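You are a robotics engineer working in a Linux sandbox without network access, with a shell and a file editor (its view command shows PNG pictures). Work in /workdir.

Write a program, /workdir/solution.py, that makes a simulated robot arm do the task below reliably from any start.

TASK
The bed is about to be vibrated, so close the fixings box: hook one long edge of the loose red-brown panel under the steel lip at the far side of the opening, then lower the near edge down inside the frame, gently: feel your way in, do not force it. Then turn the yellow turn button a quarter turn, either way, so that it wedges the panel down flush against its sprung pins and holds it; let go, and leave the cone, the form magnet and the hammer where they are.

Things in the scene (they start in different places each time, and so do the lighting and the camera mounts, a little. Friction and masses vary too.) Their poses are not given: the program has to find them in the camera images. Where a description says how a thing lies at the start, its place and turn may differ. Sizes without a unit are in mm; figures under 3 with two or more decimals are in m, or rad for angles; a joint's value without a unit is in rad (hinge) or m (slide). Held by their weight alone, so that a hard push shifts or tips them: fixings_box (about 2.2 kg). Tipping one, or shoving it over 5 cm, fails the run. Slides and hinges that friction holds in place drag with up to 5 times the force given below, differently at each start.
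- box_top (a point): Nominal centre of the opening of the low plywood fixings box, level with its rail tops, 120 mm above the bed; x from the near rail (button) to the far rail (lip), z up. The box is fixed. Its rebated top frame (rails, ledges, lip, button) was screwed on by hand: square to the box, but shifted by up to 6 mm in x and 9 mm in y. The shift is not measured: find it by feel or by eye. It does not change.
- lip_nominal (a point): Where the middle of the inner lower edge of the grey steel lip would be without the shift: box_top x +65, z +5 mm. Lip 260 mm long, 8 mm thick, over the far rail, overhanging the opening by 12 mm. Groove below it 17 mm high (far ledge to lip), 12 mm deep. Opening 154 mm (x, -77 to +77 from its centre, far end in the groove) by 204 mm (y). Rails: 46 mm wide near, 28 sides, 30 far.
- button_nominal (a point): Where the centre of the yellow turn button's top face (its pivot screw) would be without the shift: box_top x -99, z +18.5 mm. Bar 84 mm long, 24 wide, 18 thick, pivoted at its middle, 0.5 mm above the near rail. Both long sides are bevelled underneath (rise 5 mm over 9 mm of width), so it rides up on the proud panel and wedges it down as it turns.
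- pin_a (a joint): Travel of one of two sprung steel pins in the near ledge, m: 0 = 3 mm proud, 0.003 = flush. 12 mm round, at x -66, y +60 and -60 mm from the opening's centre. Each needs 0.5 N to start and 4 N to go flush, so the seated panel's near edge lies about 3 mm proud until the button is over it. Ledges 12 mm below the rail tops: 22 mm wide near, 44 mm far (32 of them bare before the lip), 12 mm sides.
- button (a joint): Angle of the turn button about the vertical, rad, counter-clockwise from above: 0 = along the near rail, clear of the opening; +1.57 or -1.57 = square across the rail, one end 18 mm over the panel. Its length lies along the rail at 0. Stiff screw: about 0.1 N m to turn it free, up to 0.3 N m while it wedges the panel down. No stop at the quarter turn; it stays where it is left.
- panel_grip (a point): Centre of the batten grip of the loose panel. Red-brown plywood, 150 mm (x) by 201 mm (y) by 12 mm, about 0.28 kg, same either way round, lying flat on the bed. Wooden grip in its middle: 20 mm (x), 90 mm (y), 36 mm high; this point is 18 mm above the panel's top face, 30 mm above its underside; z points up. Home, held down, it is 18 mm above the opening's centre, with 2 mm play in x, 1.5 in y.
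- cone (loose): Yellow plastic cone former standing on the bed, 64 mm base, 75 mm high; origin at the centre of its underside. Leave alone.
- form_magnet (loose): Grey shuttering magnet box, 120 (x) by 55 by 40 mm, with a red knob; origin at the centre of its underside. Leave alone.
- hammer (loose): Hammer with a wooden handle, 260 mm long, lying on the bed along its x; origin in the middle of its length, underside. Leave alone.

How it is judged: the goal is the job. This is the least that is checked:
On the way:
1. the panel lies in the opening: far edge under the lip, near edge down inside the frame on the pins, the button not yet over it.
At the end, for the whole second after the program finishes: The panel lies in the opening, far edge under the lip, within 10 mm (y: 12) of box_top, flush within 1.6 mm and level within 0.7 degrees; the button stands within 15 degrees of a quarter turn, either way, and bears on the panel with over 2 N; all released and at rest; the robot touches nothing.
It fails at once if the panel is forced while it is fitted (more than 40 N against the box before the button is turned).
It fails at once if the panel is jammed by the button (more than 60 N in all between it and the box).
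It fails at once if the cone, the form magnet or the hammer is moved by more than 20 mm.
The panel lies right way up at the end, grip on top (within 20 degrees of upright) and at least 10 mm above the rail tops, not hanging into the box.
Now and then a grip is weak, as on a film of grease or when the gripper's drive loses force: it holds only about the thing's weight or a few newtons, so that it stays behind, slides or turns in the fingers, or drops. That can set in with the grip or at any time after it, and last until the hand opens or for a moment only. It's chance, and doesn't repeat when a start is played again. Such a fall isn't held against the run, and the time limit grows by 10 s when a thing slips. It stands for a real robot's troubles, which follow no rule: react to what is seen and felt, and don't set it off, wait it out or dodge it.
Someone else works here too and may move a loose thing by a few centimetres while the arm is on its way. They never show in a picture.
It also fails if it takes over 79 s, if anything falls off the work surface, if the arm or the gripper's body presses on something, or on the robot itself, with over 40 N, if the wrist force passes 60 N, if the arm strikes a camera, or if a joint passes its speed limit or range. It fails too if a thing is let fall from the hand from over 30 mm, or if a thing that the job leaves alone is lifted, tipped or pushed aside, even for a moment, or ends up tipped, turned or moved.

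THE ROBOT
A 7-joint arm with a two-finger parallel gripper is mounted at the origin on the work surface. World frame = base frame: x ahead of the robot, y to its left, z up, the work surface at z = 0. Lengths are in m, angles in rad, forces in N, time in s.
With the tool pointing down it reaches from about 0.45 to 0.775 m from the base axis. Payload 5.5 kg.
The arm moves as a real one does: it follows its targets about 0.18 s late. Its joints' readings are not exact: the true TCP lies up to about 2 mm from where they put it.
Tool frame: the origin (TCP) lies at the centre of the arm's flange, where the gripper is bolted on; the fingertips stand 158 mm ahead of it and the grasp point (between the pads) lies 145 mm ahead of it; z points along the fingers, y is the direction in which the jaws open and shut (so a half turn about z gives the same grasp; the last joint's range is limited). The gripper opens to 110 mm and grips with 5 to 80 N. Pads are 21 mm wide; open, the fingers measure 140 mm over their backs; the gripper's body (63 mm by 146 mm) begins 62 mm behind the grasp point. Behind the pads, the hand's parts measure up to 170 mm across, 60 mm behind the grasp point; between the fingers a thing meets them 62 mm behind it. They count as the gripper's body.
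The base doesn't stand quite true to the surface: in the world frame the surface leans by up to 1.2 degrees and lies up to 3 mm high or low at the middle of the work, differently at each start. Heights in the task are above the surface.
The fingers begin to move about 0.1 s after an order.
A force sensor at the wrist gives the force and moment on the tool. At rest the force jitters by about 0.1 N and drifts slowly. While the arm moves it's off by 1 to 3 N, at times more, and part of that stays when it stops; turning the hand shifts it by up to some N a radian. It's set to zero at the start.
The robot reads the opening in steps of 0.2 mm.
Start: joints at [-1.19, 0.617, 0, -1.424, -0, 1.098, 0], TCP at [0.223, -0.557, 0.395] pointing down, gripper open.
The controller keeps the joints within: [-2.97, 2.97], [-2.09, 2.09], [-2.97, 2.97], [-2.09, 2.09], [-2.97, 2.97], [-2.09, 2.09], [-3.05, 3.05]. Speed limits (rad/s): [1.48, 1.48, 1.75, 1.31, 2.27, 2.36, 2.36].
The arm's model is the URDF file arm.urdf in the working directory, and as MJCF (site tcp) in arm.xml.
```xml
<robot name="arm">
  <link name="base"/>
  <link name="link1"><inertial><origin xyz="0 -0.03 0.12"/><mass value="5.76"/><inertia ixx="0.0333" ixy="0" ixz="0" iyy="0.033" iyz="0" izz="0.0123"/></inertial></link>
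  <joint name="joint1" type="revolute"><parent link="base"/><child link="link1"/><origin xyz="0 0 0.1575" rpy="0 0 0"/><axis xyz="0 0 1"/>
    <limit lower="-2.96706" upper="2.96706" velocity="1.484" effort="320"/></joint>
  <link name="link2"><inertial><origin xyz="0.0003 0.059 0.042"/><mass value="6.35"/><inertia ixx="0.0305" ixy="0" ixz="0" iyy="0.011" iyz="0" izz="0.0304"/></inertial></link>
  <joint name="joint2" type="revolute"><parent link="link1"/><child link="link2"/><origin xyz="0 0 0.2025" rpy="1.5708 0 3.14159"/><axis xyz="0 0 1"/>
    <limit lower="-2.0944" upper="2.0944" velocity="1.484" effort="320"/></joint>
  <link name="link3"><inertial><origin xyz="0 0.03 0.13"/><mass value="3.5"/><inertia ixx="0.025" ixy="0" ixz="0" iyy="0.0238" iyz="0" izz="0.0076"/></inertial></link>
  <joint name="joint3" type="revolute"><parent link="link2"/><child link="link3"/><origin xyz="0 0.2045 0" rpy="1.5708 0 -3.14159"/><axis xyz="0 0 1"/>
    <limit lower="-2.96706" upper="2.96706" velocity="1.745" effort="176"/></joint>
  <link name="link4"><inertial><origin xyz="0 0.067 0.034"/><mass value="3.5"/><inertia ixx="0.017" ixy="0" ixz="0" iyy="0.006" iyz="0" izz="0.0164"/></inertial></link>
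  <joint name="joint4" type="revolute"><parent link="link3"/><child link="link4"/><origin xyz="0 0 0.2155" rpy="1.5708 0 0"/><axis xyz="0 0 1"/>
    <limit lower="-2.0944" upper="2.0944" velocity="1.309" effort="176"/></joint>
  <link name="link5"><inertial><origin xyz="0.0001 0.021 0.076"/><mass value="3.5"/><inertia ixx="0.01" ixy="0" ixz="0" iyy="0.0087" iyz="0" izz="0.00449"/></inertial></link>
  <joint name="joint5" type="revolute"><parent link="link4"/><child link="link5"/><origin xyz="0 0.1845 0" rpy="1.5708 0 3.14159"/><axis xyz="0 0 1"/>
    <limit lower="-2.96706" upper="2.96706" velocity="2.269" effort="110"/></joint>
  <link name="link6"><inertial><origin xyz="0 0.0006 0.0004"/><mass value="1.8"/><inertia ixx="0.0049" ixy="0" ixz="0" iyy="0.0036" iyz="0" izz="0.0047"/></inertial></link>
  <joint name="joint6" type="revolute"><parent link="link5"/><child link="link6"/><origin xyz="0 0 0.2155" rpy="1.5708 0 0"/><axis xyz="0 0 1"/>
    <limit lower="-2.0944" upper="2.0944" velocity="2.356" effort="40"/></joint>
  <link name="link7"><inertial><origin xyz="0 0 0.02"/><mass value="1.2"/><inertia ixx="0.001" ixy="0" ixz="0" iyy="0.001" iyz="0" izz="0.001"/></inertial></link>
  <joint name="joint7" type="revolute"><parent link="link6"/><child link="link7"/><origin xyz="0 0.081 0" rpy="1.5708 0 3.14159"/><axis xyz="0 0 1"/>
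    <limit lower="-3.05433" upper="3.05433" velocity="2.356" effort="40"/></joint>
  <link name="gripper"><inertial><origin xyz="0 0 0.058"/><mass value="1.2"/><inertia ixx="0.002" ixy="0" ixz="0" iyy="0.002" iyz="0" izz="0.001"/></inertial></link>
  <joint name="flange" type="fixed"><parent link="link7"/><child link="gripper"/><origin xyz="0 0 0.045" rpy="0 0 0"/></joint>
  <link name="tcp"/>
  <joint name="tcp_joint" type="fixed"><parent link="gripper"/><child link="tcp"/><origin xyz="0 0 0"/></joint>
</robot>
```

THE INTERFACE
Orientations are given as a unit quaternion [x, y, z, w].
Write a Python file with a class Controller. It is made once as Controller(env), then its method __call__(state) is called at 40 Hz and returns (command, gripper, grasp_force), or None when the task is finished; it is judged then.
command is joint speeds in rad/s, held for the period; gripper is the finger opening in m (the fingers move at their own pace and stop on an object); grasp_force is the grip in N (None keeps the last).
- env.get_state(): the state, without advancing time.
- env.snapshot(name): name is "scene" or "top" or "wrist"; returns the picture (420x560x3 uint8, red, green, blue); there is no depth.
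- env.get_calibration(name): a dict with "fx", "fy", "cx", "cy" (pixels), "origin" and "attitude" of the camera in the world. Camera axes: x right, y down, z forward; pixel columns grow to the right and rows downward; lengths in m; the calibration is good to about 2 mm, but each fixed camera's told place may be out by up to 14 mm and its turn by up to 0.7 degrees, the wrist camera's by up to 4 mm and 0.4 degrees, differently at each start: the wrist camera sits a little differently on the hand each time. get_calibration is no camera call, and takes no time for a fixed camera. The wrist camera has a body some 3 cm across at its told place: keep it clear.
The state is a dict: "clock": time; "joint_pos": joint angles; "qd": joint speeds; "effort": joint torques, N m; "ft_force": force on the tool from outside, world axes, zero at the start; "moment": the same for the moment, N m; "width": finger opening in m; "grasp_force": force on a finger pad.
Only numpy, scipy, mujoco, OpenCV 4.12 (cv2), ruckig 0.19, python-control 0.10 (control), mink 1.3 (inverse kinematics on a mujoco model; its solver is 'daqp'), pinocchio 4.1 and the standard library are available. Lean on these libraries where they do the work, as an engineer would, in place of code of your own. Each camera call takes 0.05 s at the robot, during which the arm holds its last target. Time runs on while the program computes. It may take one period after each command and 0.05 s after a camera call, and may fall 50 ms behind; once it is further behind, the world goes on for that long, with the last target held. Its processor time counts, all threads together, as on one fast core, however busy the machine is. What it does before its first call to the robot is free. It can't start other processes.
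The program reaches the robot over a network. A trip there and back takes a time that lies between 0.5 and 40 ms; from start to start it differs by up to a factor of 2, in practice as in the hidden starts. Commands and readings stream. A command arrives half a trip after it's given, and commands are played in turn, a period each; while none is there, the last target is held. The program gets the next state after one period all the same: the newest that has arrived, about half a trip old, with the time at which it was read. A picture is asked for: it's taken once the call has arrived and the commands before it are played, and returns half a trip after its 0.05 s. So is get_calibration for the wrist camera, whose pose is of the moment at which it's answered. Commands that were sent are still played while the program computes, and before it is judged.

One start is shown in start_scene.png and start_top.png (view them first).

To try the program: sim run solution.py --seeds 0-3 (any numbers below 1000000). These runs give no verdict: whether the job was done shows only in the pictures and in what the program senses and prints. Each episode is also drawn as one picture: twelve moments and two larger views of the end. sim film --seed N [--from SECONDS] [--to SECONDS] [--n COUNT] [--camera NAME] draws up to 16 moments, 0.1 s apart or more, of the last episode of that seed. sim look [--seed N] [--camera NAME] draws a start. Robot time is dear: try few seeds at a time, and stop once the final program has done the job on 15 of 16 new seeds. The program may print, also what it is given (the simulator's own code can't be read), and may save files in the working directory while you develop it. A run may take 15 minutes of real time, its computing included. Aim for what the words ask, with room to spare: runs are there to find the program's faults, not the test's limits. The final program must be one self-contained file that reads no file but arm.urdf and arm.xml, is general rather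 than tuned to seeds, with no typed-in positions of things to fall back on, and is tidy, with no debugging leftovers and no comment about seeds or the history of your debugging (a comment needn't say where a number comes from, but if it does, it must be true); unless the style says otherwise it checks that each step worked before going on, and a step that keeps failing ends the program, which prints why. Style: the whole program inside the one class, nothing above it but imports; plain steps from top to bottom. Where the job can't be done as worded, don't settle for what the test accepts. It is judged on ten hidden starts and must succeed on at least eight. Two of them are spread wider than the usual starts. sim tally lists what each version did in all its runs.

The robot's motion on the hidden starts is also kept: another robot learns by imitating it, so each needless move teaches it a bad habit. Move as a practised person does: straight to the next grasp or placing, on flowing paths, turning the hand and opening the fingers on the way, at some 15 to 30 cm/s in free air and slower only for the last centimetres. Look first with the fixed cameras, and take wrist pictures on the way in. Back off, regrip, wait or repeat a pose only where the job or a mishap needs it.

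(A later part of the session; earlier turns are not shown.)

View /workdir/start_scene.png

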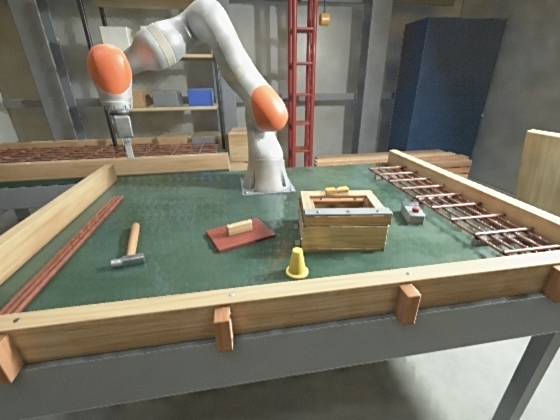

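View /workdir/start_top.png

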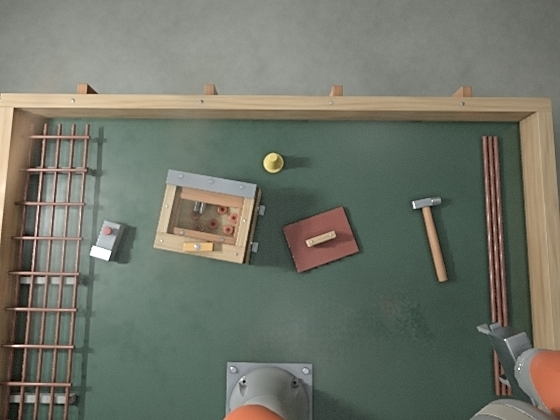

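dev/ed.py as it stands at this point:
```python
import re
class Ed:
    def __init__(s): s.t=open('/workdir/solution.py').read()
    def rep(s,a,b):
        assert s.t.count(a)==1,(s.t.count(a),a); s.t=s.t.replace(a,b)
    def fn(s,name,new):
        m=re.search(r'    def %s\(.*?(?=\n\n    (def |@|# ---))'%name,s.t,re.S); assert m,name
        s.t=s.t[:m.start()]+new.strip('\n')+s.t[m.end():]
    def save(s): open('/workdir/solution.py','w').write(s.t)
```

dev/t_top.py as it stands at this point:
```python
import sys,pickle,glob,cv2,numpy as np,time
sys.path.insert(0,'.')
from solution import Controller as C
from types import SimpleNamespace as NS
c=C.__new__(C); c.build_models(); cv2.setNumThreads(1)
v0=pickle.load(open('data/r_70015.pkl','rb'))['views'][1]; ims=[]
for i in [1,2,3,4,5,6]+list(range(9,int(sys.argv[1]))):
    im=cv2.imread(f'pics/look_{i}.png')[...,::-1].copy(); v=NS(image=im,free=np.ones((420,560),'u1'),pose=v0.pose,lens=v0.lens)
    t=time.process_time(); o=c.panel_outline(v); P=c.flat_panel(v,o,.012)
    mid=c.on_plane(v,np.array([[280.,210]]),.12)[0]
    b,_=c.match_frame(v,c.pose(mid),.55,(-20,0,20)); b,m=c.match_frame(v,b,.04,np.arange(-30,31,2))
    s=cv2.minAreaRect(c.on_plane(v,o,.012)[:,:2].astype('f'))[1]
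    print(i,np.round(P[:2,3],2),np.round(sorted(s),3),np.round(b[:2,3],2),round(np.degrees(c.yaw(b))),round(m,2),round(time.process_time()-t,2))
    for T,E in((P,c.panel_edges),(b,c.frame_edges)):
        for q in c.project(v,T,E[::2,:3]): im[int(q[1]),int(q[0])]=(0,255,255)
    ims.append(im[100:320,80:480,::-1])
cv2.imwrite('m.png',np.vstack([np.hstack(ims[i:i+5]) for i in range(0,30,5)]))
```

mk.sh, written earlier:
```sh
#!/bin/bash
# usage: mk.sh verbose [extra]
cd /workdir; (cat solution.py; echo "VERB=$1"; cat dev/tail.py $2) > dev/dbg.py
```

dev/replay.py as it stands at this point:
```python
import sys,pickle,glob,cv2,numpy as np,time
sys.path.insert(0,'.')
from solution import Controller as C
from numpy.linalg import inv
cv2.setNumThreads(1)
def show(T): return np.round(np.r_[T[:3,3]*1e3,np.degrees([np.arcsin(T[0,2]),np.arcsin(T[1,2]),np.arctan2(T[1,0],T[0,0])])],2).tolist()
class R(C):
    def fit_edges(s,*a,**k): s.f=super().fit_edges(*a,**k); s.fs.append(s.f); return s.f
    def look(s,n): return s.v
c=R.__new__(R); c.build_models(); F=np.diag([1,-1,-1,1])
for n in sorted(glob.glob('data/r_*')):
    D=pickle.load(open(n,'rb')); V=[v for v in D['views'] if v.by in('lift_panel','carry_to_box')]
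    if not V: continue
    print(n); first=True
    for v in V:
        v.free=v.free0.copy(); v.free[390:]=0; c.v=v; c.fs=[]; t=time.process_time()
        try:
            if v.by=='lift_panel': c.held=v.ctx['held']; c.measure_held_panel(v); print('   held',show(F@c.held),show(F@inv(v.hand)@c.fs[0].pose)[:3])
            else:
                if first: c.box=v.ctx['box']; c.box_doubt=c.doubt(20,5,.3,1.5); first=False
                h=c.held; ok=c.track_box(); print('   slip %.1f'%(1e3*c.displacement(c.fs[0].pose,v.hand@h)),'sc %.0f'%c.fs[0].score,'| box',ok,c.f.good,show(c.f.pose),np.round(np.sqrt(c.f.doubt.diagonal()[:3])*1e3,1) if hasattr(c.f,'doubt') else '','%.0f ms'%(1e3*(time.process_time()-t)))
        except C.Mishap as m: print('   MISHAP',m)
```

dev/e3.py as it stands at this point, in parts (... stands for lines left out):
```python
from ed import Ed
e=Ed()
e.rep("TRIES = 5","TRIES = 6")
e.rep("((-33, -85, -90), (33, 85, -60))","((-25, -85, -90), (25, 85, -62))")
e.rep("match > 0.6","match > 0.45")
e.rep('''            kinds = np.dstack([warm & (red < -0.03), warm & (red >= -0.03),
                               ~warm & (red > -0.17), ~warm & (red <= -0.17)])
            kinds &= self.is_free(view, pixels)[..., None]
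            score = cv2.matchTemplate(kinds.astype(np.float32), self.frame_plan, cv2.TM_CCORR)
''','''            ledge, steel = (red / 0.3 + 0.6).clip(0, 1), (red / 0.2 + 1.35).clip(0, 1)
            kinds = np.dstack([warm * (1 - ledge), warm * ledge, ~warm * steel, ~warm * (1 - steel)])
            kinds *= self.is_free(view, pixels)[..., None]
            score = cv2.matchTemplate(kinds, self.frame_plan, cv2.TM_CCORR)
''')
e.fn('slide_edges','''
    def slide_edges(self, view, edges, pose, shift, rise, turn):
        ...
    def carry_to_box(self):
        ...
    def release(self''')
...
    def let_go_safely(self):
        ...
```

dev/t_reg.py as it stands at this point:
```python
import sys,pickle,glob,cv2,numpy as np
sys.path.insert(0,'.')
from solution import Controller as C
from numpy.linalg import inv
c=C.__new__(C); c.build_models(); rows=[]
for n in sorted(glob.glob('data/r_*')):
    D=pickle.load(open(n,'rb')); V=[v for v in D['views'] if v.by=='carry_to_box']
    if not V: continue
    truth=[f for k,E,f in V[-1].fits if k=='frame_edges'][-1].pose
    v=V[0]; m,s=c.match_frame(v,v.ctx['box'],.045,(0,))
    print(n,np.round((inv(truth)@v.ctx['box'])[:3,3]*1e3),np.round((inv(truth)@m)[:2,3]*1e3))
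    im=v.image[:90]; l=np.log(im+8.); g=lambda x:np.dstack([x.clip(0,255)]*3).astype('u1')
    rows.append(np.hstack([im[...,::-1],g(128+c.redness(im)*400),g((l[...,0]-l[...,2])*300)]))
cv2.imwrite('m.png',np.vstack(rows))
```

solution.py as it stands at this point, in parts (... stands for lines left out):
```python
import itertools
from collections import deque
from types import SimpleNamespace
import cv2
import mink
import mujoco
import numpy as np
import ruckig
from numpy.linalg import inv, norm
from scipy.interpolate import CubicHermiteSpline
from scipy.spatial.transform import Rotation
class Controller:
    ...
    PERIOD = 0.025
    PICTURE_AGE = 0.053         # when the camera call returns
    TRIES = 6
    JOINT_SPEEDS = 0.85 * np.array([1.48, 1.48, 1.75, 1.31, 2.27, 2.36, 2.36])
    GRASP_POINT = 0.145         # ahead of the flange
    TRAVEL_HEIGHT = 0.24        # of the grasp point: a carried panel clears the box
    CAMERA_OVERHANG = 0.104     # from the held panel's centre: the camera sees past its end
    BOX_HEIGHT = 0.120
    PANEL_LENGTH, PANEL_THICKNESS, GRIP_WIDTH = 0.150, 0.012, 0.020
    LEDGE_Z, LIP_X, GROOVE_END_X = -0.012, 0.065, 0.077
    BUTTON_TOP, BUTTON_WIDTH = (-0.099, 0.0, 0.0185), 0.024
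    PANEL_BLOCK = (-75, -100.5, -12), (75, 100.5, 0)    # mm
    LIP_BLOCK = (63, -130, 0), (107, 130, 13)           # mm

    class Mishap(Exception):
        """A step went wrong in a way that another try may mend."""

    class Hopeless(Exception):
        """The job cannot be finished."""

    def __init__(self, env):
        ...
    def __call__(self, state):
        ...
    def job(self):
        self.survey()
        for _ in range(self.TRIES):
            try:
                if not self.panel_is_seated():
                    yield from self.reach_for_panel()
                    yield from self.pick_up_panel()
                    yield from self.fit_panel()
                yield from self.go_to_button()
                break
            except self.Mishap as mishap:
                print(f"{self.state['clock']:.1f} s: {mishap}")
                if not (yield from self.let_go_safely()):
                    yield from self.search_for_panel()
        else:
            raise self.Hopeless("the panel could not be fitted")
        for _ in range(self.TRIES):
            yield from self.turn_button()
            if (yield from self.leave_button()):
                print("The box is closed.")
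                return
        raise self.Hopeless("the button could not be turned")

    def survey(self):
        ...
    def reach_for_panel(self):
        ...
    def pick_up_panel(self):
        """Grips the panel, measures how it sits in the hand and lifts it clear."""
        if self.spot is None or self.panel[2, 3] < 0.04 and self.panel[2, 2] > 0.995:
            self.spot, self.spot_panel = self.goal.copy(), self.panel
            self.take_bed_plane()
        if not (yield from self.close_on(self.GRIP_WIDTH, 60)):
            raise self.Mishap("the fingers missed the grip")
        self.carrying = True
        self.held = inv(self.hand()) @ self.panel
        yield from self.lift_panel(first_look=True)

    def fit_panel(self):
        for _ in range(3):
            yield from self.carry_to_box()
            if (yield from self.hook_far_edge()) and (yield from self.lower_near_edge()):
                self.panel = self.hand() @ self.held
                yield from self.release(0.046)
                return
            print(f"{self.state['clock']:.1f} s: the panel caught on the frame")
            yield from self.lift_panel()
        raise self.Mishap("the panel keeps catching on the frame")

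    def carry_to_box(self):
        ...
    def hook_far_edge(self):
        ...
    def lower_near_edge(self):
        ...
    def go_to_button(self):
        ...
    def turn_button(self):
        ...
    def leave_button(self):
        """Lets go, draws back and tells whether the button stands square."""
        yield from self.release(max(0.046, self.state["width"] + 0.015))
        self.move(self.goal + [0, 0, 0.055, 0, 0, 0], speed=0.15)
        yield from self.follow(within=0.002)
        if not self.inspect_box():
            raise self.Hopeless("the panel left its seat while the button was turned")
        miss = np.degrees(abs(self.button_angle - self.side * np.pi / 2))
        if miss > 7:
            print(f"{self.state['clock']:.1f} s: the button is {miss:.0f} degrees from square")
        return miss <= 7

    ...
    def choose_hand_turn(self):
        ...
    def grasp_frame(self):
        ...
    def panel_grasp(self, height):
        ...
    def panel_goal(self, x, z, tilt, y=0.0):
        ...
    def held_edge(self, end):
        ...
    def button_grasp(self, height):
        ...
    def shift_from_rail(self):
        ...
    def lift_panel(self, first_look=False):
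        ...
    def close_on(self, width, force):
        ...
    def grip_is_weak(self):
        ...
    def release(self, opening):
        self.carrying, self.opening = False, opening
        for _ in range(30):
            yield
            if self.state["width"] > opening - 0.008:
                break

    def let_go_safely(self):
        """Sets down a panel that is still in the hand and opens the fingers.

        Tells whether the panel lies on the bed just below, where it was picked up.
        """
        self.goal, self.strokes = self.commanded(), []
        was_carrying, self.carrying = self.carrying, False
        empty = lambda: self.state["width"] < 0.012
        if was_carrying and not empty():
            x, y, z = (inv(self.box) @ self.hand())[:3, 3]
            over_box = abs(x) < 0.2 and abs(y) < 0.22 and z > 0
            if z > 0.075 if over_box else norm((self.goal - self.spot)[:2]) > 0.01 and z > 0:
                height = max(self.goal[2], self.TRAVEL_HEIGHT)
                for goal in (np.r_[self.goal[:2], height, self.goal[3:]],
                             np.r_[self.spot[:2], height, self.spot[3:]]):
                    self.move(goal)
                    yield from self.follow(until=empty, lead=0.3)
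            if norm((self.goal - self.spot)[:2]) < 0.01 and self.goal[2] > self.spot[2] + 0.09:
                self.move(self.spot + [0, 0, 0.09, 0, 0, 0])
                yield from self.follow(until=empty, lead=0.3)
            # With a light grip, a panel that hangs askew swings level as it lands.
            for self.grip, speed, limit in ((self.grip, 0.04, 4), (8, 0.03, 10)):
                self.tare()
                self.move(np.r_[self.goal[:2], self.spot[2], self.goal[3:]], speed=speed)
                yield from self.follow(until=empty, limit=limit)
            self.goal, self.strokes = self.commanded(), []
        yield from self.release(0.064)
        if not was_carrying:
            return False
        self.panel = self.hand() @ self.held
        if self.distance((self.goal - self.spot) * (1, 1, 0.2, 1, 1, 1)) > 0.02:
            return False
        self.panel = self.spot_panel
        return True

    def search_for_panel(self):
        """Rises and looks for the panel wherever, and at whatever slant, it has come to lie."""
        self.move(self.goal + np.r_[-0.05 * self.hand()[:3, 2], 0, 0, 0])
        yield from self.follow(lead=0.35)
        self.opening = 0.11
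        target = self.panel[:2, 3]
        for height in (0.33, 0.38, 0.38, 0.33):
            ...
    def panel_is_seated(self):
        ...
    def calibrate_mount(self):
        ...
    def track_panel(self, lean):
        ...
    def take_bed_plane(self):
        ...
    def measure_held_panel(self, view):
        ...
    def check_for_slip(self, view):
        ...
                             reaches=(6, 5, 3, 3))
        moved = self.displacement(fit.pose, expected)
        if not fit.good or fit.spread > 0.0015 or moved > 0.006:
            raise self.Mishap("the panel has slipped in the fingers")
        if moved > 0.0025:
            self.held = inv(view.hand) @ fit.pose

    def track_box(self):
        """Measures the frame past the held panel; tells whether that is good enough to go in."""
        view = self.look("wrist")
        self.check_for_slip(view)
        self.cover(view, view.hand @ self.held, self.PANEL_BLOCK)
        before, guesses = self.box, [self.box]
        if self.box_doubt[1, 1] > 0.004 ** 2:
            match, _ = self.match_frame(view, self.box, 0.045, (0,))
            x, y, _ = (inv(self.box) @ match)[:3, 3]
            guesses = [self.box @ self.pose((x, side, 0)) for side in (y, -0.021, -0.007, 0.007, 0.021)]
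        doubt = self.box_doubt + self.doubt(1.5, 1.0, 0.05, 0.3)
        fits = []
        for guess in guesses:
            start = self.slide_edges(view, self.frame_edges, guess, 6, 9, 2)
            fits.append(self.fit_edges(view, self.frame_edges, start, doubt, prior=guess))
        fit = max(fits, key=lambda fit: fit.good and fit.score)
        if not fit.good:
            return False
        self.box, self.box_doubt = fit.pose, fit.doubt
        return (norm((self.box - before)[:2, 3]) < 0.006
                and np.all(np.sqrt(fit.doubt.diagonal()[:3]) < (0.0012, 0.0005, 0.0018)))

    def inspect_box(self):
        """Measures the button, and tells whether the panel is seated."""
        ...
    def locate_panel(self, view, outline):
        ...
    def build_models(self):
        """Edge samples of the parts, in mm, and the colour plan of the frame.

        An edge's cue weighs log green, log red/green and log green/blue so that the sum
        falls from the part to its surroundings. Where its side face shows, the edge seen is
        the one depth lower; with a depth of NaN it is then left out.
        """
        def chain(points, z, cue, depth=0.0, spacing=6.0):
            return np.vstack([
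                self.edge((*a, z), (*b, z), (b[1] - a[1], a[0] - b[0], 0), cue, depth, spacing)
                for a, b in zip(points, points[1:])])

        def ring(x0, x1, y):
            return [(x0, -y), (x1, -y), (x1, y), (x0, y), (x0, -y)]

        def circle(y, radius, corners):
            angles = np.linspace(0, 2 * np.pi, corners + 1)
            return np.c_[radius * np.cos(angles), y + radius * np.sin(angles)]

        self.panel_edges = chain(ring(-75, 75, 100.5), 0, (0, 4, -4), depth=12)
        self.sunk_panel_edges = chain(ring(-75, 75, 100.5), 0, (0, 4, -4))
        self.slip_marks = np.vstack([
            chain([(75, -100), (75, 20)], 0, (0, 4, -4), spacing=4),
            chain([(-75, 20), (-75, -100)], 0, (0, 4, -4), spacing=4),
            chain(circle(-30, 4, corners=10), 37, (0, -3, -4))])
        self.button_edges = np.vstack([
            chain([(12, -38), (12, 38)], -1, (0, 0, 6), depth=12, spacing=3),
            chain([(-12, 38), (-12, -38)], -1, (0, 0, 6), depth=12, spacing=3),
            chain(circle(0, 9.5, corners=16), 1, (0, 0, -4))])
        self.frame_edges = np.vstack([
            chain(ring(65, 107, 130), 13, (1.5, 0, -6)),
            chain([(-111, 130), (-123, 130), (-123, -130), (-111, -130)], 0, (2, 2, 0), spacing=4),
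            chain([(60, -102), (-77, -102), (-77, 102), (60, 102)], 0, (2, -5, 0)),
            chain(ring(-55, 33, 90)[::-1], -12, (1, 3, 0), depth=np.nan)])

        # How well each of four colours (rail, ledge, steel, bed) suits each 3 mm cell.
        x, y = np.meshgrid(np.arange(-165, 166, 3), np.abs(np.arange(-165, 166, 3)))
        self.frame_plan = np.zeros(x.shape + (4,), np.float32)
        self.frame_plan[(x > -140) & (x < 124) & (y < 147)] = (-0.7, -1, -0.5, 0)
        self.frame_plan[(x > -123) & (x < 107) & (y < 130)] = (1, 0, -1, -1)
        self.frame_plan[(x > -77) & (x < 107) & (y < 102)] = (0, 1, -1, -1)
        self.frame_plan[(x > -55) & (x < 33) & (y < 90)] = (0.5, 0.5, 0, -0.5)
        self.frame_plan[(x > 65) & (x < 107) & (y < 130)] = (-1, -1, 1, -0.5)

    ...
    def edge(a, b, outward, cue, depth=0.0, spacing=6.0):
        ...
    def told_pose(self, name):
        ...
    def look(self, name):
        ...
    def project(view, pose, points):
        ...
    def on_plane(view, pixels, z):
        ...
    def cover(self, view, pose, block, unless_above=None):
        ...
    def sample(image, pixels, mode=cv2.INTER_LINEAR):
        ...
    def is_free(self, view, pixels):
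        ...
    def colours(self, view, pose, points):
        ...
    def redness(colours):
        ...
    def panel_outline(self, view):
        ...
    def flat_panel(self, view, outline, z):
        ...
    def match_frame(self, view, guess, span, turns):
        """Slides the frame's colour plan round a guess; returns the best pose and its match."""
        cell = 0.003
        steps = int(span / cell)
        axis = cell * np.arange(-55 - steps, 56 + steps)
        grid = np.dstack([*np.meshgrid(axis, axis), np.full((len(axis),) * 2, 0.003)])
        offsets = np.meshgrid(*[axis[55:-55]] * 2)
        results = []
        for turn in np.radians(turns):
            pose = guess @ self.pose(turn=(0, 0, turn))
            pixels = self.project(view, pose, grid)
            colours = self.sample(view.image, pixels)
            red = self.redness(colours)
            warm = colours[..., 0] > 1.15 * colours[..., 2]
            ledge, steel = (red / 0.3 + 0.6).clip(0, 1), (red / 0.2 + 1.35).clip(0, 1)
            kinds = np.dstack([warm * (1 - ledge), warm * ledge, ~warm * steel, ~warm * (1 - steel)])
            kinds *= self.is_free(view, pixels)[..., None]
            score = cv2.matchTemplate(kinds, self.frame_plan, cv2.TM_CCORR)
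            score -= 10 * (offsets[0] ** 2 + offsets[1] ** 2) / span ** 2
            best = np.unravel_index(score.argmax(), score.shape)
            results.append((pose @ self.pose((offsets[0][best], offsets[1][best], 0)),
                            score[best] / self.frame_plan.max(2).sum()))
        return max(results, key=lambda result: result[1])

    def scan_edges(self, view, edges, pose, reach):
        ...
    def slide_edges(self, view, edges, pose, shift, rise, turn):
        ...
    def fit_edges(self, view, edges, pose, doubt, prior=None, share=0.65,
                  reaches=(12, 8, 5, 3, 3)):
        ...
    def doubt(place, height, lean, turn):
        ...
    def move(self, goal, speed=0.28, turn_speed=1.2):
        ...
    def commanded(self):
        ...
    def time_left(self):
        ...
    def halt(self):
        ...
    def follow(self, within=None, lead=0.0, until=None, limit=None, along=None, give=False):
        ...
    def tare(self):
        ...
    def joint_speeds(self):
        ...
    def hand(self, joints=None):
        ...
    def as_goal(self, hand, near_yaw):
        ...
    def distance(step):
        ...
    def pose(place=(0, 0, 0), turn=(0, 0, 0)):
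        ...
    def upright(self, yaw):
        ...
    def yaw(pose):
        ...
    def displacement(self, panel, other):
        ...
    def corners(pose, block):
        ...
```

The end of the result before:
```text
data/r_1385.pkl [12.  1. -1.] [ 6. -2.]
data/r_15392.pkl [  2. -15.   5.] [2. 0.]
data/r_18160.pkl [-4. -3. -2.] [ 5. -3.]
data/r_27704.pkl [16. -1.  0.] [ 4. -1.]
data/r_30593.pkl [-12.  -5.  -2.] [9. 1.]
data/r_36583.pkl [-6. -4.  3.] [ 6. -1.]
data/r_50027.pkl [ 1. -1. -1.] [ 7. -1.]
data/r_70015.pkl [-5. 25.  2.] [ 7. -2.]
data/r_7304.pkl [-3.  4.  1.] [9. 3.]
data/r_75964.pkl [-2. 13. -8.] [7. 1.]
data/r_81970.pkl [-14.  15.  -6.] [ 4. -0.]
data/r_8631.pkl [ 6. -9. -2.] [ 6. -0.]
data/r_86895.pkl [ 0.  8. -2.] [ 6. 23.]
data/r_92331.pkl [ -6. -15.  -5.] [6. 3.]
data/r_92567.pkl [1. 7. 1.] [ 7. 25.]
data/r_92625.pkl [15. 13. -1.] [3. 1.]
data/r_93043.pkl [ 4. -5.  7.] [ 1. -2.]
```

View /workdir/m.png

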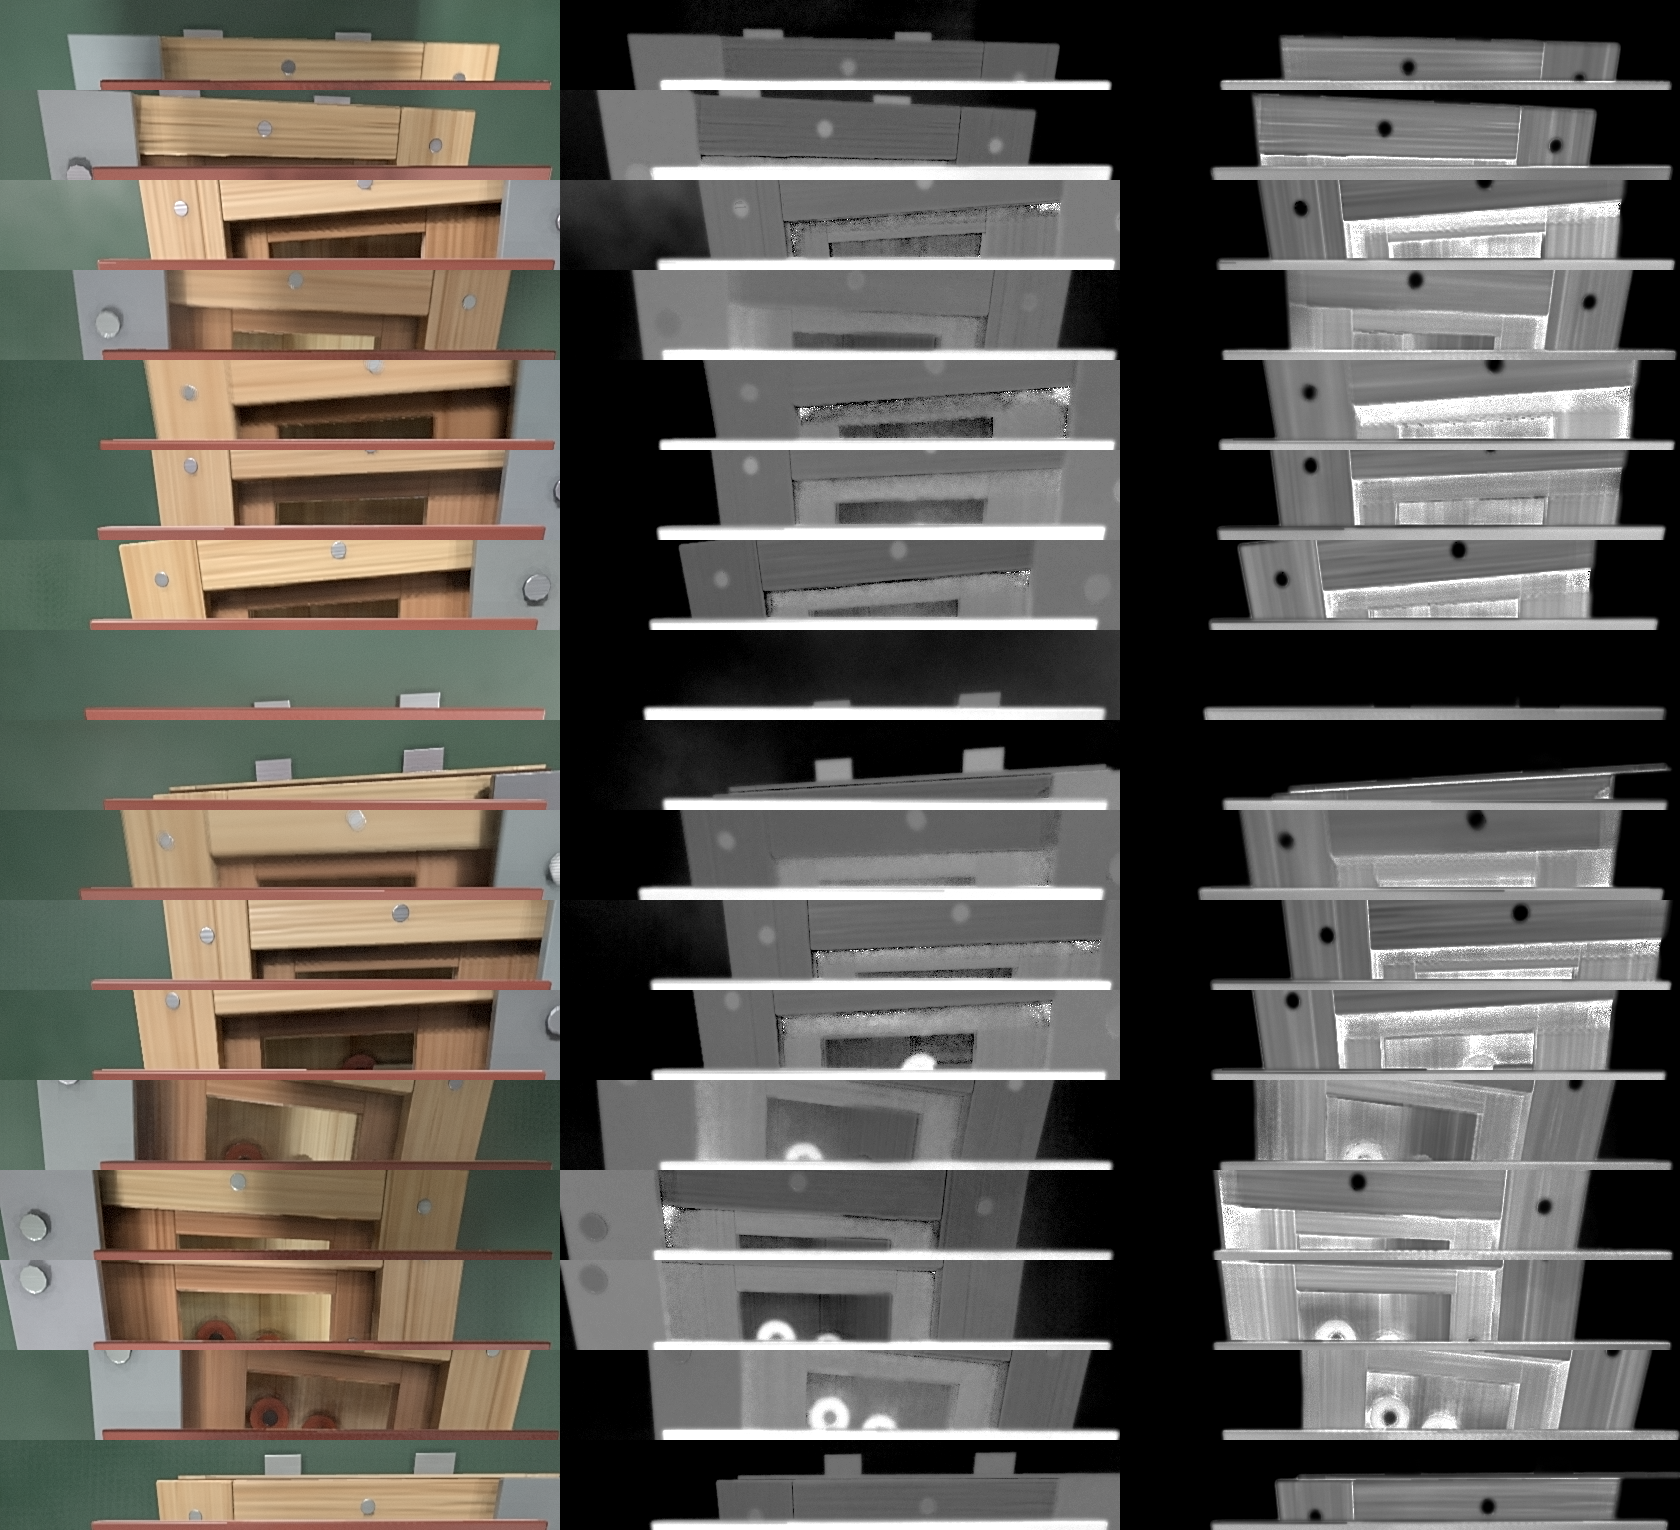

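```bash
cd /workdir; cat > dev/e7.py <<'E'
from ed import Ed
e=Ed()
e.fn('track_box','''
    def track_box(self):
        """Measures the frame past the held panel; tells whether that is good enough to go in."""
        view = self.look("wrist")
        self.check_for_slip(view)
        self.cover(view, view.hand @ self.held, self.PANEL_BLOCK)
        before = self.box
        if self.box_doubt[1, 1] > 0.004 ** 2:
            self.box, _ = self.match_frame(view, self.box, 0.045, (0,))
        start = self.slide_edges(view, self.frame_edges, self.box, 7.5, 9, 2)
        doubt = self.box_doubt + self.doubt(1.5, 1.0, 0.05, 0.3)
        fit = self.fit_edges(view, self.frame_edges, start, doubt, prior=self.box)
        if not fit.good:
            self.box_doubt = self.box_doubt + self.doubt(4, 2, 0, 0.5)
            return False
        self.box, self.box_doubt = fit.pose, fit.doubt
        return (norm((self.box - before)[:2, 3]) < 0.006
                and np.all(np.sqrt(fit.doubt.diagonal()[:3]) < (0.0012, 0.0005, 0.0018)))
''')
e.rep("(0.5, 0.5, 0, -0.5)","(1, 0.2, 0, -0.5)")
e.rep("np.full((len(axis),) * 2, 0.003)","np.full((len(axis),) * 2, 0.010)")
e.rep('''        if self.spot is None or self.panel[2, 3] < 0.04 and self.panel[2, 2] > 0.995:
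            self.spot, self.spot_panel = self.goal.copy(), self.panel
''','''        way_up = self.way_up()
        if self.spot is None or self.panel[2, 3] < 0.04 and self.panel[2, 2] > 0.995:
            self.spot = SimpleNamespace(goal=self.goal.copy(), panel=self.panel, way_up=way_up)
''')
e.rep("yield from self.lift_panel(first_look=True)","yield from self.lift_panel(way_up, measure=True)")
e.rep("yield from self.lift_panel()","yield from self.lift_panel(self.UP)")
e.rep("    class Mishap(","    UP = np.array([0, 0, 1.0, 0, 0, 0])\n\n    class Mishap(")
e.rep("(107, 130, 13)           # mm\n\n","(107, 130, 13)           # mm\n    FRAME_BLOCK = (-123, -130, -12), (107, 130, 0)      # mm\n")
e.fn('lift_panel','''
    def way_up(self):
        """The direction of the lift: it slants away from a box whose frame may overhang the panel."""
        panel, frame = self.corners(self.panel, self.PANEL_BLOCK), self.corners(self.box, self.FRAME_BLOCK)
        axes = [sign * np.array([*pose[:2, k], 0]) / norm(pose[:2, k])
                for pose in (self.panel, self.box) for k in (0, 1) for sign in (1, -1)]
        gaps = [np.min(panel @ axis) - np.max(frame @ axis) for axis in axes]
        if max(gaps) > 0.045 or self.panel[2, 3] > 0.09:
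            return self.UP
        return self.UP + np.r_[0.22 * axes[np.argmax(gaps)], 0, 0, 0]

    def lift_panel(self, way_up, measure=False):
        """Starts the panel up to travel height, first drawing it out if it is under the lip."""
        self.tare()
        panel = inv(self.box) @ self.hand() @ self.held
        corners = self.corners(panel, self.PANEL_BLOCK)
        if np.any(np.all((corners > (0.061, -0.12, -0.02)) & (corners < (0.085, 0.12, 0.003)), 1)):
            hinge = self.box @ self.pose((0.072, 0, self.LEDGE_Z))
            swing = max(0.0, np.radians(14) - np.arcsin(panel[0, 2]))
            hand = inv(hinge) @ self.hand()
            for back in (0.001, 0.020):
                hand_out = hinge @ self.pose((-back, 0, 0.0005), (0, swing, 0)) @ hand
                self.move(self.as_goal(hand_out, self.goal[3]), speed=0.03)
                if (yield from self.follow(lead=0.05, limit=15, give=True)):
                    raise self.Mishap("the panel is stuck under the lip")
        start = self.goal[2]
        lowest = self.corners(self.hand() @ self.held, self.PANEL_BLOCK)[:, 2].min()
        rise = max(self.TRAVEL_HEIGHT - start, self.box[2, 3] + 0.06 - lowest)
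        self.move(self.goal + rise * way_up, speed=0.24)
        risen = lambda height: lambda: self.commanded()[2] > start + min(height, 0.9 * rise)
        if (yield from self.follow(until=risen(0.03), limit=20)):
            raise self.Mishap("the panel is stuck")
        if measure:
            self.measure_held_panel(self.look("wrist"))
        yield from self.follow(until=risen(0.09))
''')
e.fn('let_go_safely','''
    def let_go_safely(self):
        """Sets down a panel that is still in the hand, in place if it is low over the box and
        else where it came from, and opens the fingers. Tells whether it lies there again.
        """
        self.goal, self.strokes = self.commanded(), []
        if not self.carrying:
            yield from self.release(0.064)
            return False
        self.carrying = False
        empty = lambda: self.state["width"] < 0.012
        over_spot = lambda z: self.spot.goal + (z - self.spot.goal[2]) * self.spot.way_up
        x, y, z = (inv(self.box) @ self.hand())[:3, 3]
        route, landing = [], self.goal - 0.06 * self.UP
        if not (abs(x) < 0.14 and abs(y) < 0.15 and z < 0.075):
            landing = self.spot.goal - 0.002 * self.UP
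            if self.distance(self.goal - over_spot(self.goal[2])) > 0.01:
                height = max(self.goal[2], self.TRAVEL_HEIGHT)
                route = [self.goal + (height - self.goal[2]) * self.UP, over_spot(height)]
            if route or self.goal[2] > landing[2] + 0.08:
                route.append(over_spot(landing[2] + 0.08))
        for goal in route:
            if not empty():
                self.move(goal)
                yield from self.follow(until=empty, lead=0.25)
        # With a light grip, a panel that hangs askew swings level as it lands.
        for self.grip, speed, limit in ((self.grip, 0.04, 4), (6, 0.025, 7)):
            if not empty():
                self.tare()
                self.move(landing, speed=speed)
                yield from self.follow(until=empty, limit=limit)
        self.goal, self.strokes = self.commanded(), []
        yield from self.release(0.064)
        back = self.goal[2] < 0.13 and self.distance(self.goal - over_spot(self.goal[2])) < 0.015
        self.panel = self.spot.panel if back else self.hand() @ self.held
        return back
''')
e.rep("self.goal + [0, 0, 0.055, 0, 0, 0]","self.goal + 0.055 * self.UP")
e.save()
E
(cd dev; python e7.py); python dev/t_reg.py; sed -i 's/show(c.f.pose)/show(c.box)/' dev/replay.py; OMP_NUM_THREADS=1 python dev/replay.py | grep -v held | cut -c1-120; python dev/t_top.py 33 | awk '{print $(NF-1)}' | sort | head -3
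```

```text
data/r_1385.pkl [12.  1. -1.] [3. 1.]
data/r_15392.pkl [  2. -15.   5.] [2. 0.]
data/r_18160.pkl [-4. -3. -2.] [ 2. 27.]
data/r_27704.pkl [16. -1.  0.] [  4. -34.]
data/r_30593.pkl [-12.  -5.  -2.] [ 5. 34.]
data/r_36583.pkl [-6. -4.  3.] [ 3. -1.]
data/r_50027.pkl [ 1. -1. -1.] [ 4. -1.]
data/r_70015.pkl [-5. 25.  2.] [ 1. -2.]
data/r_7304.pkl [-3.  4.  1.] [6. 4.]
data/r_75964.pkl [-2. 13. -8.] [4. 1.]
data/r_81970.pkl [-14.  15.  -6.] [ 1. -0.]
data/r_8631.pkl [ 6. -9. -2.] [ 3. -0.]
data/r_86895.pkl [ 0.  8. -2.] [4. 2.]
data/r_92331.pkl [ -6. -15.  -5.] [ 3. -0.]
data/r_92567.pkl [1. 7. 1.] [7. 1.]
data/r_92625.pkl [15. 13. -1.] [3. 1.]
data/r_93043.pkl [ 4. -5.  7.] [-2. -2.]
data/r_1385.pkl
   slip 0.2 sc 16 | box False True [483.42, 264.99, 122.16, 0.14, -0.43, -11.58] [0.4 0.3 0.9] 14 ms
   slip 0.2 sc 14 | box True True [483.6, 264.46, 121.95, 0.19, -0.44, -11.55] [0.3 0.2 0.6] 9 ms
data/r_15392.pkl
   slip 0.4 sc 14 | box False True [512.25, -298.48, 113.92, -0.68, 0.29, 2.37] [0.4 0.3 0.8] 14 ms
   slip 0.5 sc 11 | box False True [512.39, -298.46, 114.34, -0.65, 0.3, 2.37] [0.4 0.7 0.8] 6 ms
data/r_18160.pkl
   slip 0.8 sc 14 | box False True [551.26, 310.27, 121.87, 0.85, 0.19, -2.67] [ 0.4 20.1  1. ] 12 ms
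   slip 0.8 sc 13 | box False True [550.4, 282.72, 123.26, 0.85, 0.21, -2.83] [0.8 0.2 1. ] 12 ms
data/r_27704.pkl
   slip 0.2 sc 10 | box False True [558.28, -182.2, 121.84, 0.06, 0.67, 8.3] [ 0.4 20.1  0.7] 12 ms
   slip 0.6 sc 9 | box False False [556.05, -146.15, 121.41, 0.06, 0.67, 8.3] [0.6 0.6 0.8] 13 ms
data/r_30593.pkl
   slip 0.6 sc 14 | box False False [474.45, 348.31, 109.46, -0.46, 0.68, -12.0] [ 0.5 20.1  0.9] 11 ms
   slip 0.6 sc 13 | box False True [465.1, 315.11, 113.56, -0.46, 0.63, -13.11] [0.4 0.3 0.9] 12 ms
data/r_36583.pkl
   slip 0.7 sc 17 | box False True [622.94, 139.22, 121.04, 0.48, -0.34, -11.47] [0.4 0.2 0.9] 12 ms
   slip 0.7 sc 17 | box True True [622.94, 138.67, 120.56, 0.45, -0.29, -11.53] [0.6 0.2 0.9] 6 ms
data/r_50027.pkl
   slip 0.6 sc 16 | box True True [519.06, 110.23, 123.3, 0.91, -0.19, -9.74] [0.4 0.2 0.7] 13 ms
   slip 0.5 sc 16 | box True True [519.53, 109.55, 123.31, 0.92, -0.19, -9.79] [0.6 0.3 0.9] 6 ms
data/r_70015.pkl
   slip 1.1 sc 12 | box False False [568.28, -294.16, 123.55, 0.83, 0.7, 12.0] [2.5 1.6 5.1] 11 ms
   slip 1.3 sc 12 | box True True [566.86, -292.44, 121.57, 0.83, 0.71, 12.95] [0.8 0.5 1.6] 12 ms
   slip 1.3 sc 12 | box False False [566.86, -292.44, 121.57, 0.83, 0.71, 12.95]  2 ms
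data/r_7304.pkl
   slip 1.1 sc 14 | box False True [529.72, -281.56, 114.28, -0.33, -0.94, -6.21] [2.  0.6 4.3] 10 ms
   slip 1.0 sc 14 | box False False [529.72, -281.56, 114.28, -0.33, -0.94, -6.21]  2 ms
   slip 1.0 sc 14 | box False False [529.72, -281.56, 114.28, -0.33, -0.94, -6.21]  8 ms
data/r_75964.pkl
   slip 0.9 sc 13 | box False True [527.57, 261.43, 122.58, 0.36, -0.13, -12.76] [0.5 0.2 0.8] 12 ms
   slip 1.1 sc 9 | box True True [528.5, 261.09, 122.48, 0.35, -0.12, -12.87] [0.5 0.2 0.8] 6 ms
data/r_81970.pkl
   slip 0.8 sc 17 | box False True [550.55, 288.61, 124.08, -0.32, -0.32, -3.78] [0.6 0.2 1. ] 12 ms
   slip 0.4 sc 14 | box True True [551.96, 288.83, 126.87, -0.28, -0.27, -3.7] [0.4 0.2 0.8] 6 ms
data/r_8631.pkl
   slip 0.8 sc 14 | box False True [584.17, 157.36, 119.78, 0.21, 0.47, 8.3] [0.4 0.2 0.8] 12 ms
   slip 0.8 sc 15 | box True True [584.44, 157.43, 120.01, 0.24, 0.43, 8.41] [0.5 0.2 0.8] 6 ms
data/r_86895.pkl
   slip 0.7 sc 11 | box False True [544.48, -137.35, 120.93, -0.22, 0.42, 10.83] [0.4 0.5 0.5] 13 ms
   slip 0.5 sc 10 | box True True [544.74, -137.81, 121.25, -0.2, 0.44, 10.73] [0.5 0.3 0.6] 7 ms
   slip 0.5 sc 11 | box True True [543.21, -137.7, 119.98, -0.24, 0.4, 10.77] [0.2 0.2 0.7] 8 ms
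data/r_92331.pkl
   slip 0.8 sc 10 | box False True [621.11, -191.78, 125.07, 0.3, 0.1, -3.78] [0.5 0.2 0.7] 14 ms
   slip 0.7 sc 11 | box True True [620.09, -192.27, 123.93, 0.22, 0.12, -3.99] [0.3 0.2 0.7] 7 ms
data/r_92567.pkl
   slip 0.6 sc 13 | box True True [511.67, -289.41, 123.16, -0.7, 0.56, -8.94] [0.5 0.3 0.7] 13 ms
   slip 0.4 sc 11 | box True True [511.64, -289.87, 123.76, -0.64, 0.56, -8.74] [0.4 0.2 0.6] 7 ms
   slip 0.4 sc 17 | box True True [510.02, -290.21, 122.3, -0.69, 0.52, -8.87] [0.3 0.2 0.7] 8 ms
data/r_92625.pkl
   slip 0.1 sc 12 | box False True [550.15, -110.32, 121.1, 0.4, 0.09, -6.13] [0.4 0.5 0.8] 13 ms
   slip 0.2 sc 13 | box True True [551.71, -109.68, 121.55, 0.42, 0.07, -6.16] [0.3 0.2 0.8] 7 ms
data/r_93043.pkl
   slip 1.0 sc 16 | box False True [521.99, -292.11, 118.93, -0.45, 0.24, -7.93] [0.6 0.5 1.1] 14 ms
   slip 1.3 sc 13 | box True True [522.33, -294.21, 118.33, -0.44, 0.15, -7.57] [0.8 0.2 1.1] 7 ms
   slip 0.9 sc 14 | box True True [522.59, -294.16, 118.37, -0.44, 0.14, -7.5] [0.4 0.2 0.8] 7 ms
   slip 0.9 sc 14 | box True True [522.6, -294.27, 118.5, -0.45, 0.12, -7.51] [0.4 0.2 0.7] 7 ms
0.51
0.51
0.51
```

```bash
cd /workdir; cat > dev/e8.py <<'E'
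from ed import Ed
e=Ed()
e.rep('''            warm = colours[..., 0] > 1.15 * colours[..., 2]
            ledge, steel = (red / 0.3 + 0.6).clip(0, 1), (red / 0.2 + 1.35).clip(0, 1)
            kinds = np.dstack([warm * (1 - ledge), warm * ledge, ~warm * steel, ~warm * (1 - steel)])
            kinds *= self.is_free(view, pixels)[..., None]
''','''            free = self.is_free(view, pixels)
            warm = free & (colours[..., 0] > 1.15 * colours[..., 2])
            cool = free & ~warm
            rail_red = np.percentile(red[warm], 30) if warm.any() else 0
            ledge, steel = ((red - rail_red - 0.025) / 0.06).clip(0, 1), (red / 0.2 + 1.35).clip(0, 1)
            kinds = np.dstack([warm * (1 - ledge), warm * ledge, cool * steel, cool * (1 - steel)])
''')
e.rep("(1, 0.2, 0, -0.5)","(0.75, 0.3, 0, -0.5)")
e.rep("matchTemplate(kinds,","matchTemplate(kinds.astype(np.float32),")
e.save()
E
(cd dev; python e8.py); python dev/t_reg.py; python dev/t_top.py 33 | awk '{print $(NF-1)}' | sort | head -3
cat > dev/t_reg2.py <<'E'
import sys,pickle,glob,cv2,numpy as np
sys.path.insert(0,'.')
from solution import Controller as C
from numpy.linalg import inv
c=C.__new__(C); c.build_models(); rng=np.random.default_rng(0); bad=0;N=0
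for n in sorted(glob.glob('data/r_*')):
    D=pickle.load(open(n,'rb')); V=[v for v in D['views'] if v.by=='carry_to_box']
    if not V: continue
    truth=[f for k,E,f in V[-1].fits if k=='frame_edges'][-1].pose
    for i,v in enumerate(V):
      for k in range(4):
        g=truth@c.pose(rng.uniform(-1,1,3)*[.025,.025,.007],(0,0,rng.uniform(-.03,.03)))
        m,s=c.match_frame(v,g,.045,(0,)); d=(inv(truth)@m)[:2,3]*1e3; N+=1
        if abs(d).max()>8.5: bad+=1; print(n,i,np.round(d))
print(bad,N)
E
python dev/t_reg2.py
```

```text
data/r_1385.pkl [12.  1. -1.] [3. 1.]
data/r_15392.pkl [  2. -15.   5.] [2. 0.]
data/r_18160.pkl [-4. -3. -2.] [  1. -12.]
data/r_27704.pkl [16. -1.  0.] [4. 2.]
data/r_30593.pkl [-12.  -5.  -2.] [ 6. -2.]
data/r_36583.pkl [-6. -4.  3.] [ 3. -1.]
data/r_50027.pkl [ 1. -1. -1.] [ 4. -1.]
data/r_70015.pkl [-5. 25.  2.] [ 1. -2.]
data/r_7304.pkl [-3.  4.  1.] [6. 4.]
data/r_75964.pkl [-2. 13. -8.] [4. 1.]
data/r_81970.pkl [-14.  15.  -6.] [ 1. -0.]
data/r_8631.pkl [ 6. -9. -2.] [ 3. -0.]
data/r_86895.pkl [ 0.  8. -2.] [4. 2.]
data/r_92331.pkl [ -6. -15.  -5.] [ 3. -0.]
data/r_92567.pkl [1. 7. 1.] [7. 1.]
data/r_92625.pkl [15. 13. -1.] [3. 1.]
data/r_93043.pkl [ 4. -5.  7.] [-2. -2.]
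0.67
0.68
0.69
data/r_18160.pkl 0 [ -0. -14.]
data/r_92567.pkl 0 [9. 0.]
2 160
```

```bash
cd /workdir; cat > dev/inj.py <<'E'
def inject(s,out):
    kind,phase,t=SCEN; now=s.state['clock']
    if not hasattr(s,'ti') and phase in s.t0 and now>s.t0[phase]+t: s.ti=now; print('inject',kind,now); s.y_trim+=0.0035*(kind=='yerr')
    if hasattr(s,'ti'):
        dt=now-s.ti
        if kind=='drop' and dt<0.3: return out[0],0.026,out[2]
        if kind=='weak' and not getattr(s,'opened',0):
            if dt>0.5 and out[1]>0.03: s.opened=1
            return out[0],out[1],5
    return out
Controller.inject=inject
E
cat > dev/sc.sh <<'E'
#!/bin/bash
cd /workdir; dev/mk.sh 0 dev/inj.py; echo "SCEN=('$2','$3',$4)" >> dev/dbg.py; echo "== $@"; sim run dev/dbg.py --seeds $1 | grep -v '^1 run'
E
chmod +x dev/sc.sh; dev/sc.sh 18 drop carry_to_box 1.1; dev/sc.sh 19 drop hook_far_edge 0; dev/sc.sh 20 drop hook_far_edge 1.5;  dev/sc.sh 21 yerr carry_to_box 0; dev/sc.sh 22 weak turn_button 2.2
```

```text
== 18 drop carry_to_box 1.1
seed 18: ran (30.11 s, 0.32 s of it while the program computed)
  peaks (forces smoothed over 0.04 s; joint_speed as a share of its limit): {'wrist_N': 5.71, 'joint_speed': 0.46}; upsets: ['panel was moved 35 mm at 3.9 s']
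  printed:
    inject drop 8.0333
    8.2 s: the grip on the panel has given way
    The box is closed.
    data/r_22896.pkl box [567.59, -95.06, 122.11, -0.89, -0.07, -11.79] panel in box [3.65, 0.43, 3.05, 0.16, 0.03, 0.01] button 88.3
seed 18 drawn, picture: /workdir/pics/film_25_18.png
== 19 drop hook_far_edge 0
seed 19: ran (29.32 s, 0.27 s of it while the program computed)
  peaks (forces smoothed over 0.04 s; joint_speed as a share of its limit): {'wrist_N': 8.54, 'joint_speed': 0.61}
  printed:
    inject drop 10.0083
    10.2 s: the grip on the panel has given way
    The box is closed.
    data/r_36275.pkl box [571.13, -277.0, 118.69, -0.55, 0.24, -12.57] panel in box [3.88, 0.98, 2.79, 0.5, 0.04, 0.3] button 89.3
seed 19 drawn, picture: /workdir/pics/film_26_19.png
== 20 drop hook_far_edge 1.5
seed 20: ran (32.02 s, 0.29 s of it while the program computed)
  peaks (forces smoothed over 0.04 s; joint_speed as a share of its limit): {'wrist_N': 13.35, 'joint_speed': 0.42}; upsets: ['panel was moved 26 mm at 3.6 s']
  printed:
    inject drop 11.9917
    12.2 s: the grip on the panel has given way
    The box is closed.
    data/r_77931.pkl box [479.13, -256.81, 124.09, -1.3, 0.41, 0.75] panel in box [2.88, 0.62, 1.54, 0.88, 0.2, 0.05] button 87.8
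seed 20 drawn, picture: /workdir/pics/film_27_20.png
== 21 yerr carry_to_box 0
seed 21: ran (27.15 s, 0.25 s of it while the program computed)
  peaks (forces smoothed over 0.04 s; joint_speed as a share of its limit): {'wrist_N': 8.7, 'joint_speed': 0.52}
  printed:
    inject yerr 5.6917
    9.8 s: the panel caught on the frame
    12.6 s: the panel caught on the frame
    The box is closed.
    data/r_43191.pkl box [585.5, 219.99, 119.76, 0.97, 0.63, -11.49] panel in box [3.15, 0.02, 3.29, 0.4, 0.11, 0.19] button -90.1
seed 21 drawn, picture: /workdir/pics/film_28_21.png
== 22 weak turn_button 2.2
seed 22: ran (26.35 s, 0.26 s of it while the program computed)
  peaks (forces smoothed over 0.04 s; joint_speed as a share of its limit): {'wrist_N': 5.64, 'joint_speed': 0.49}
  printed:
    inject weak 19.2167
    20.6 s: the button is 65 degrees from square
    The box is closed.
    data/r_95124.pkl box [591.93, -189.37, 120.43, -0.26, 0.28, 4.69] panel in box [3.31, -0.04, 3.32, 0.88, -0.22, -0.03] button 89.5
seed 22 drawn, picture: /workdir/pics/film_29_22.png
```

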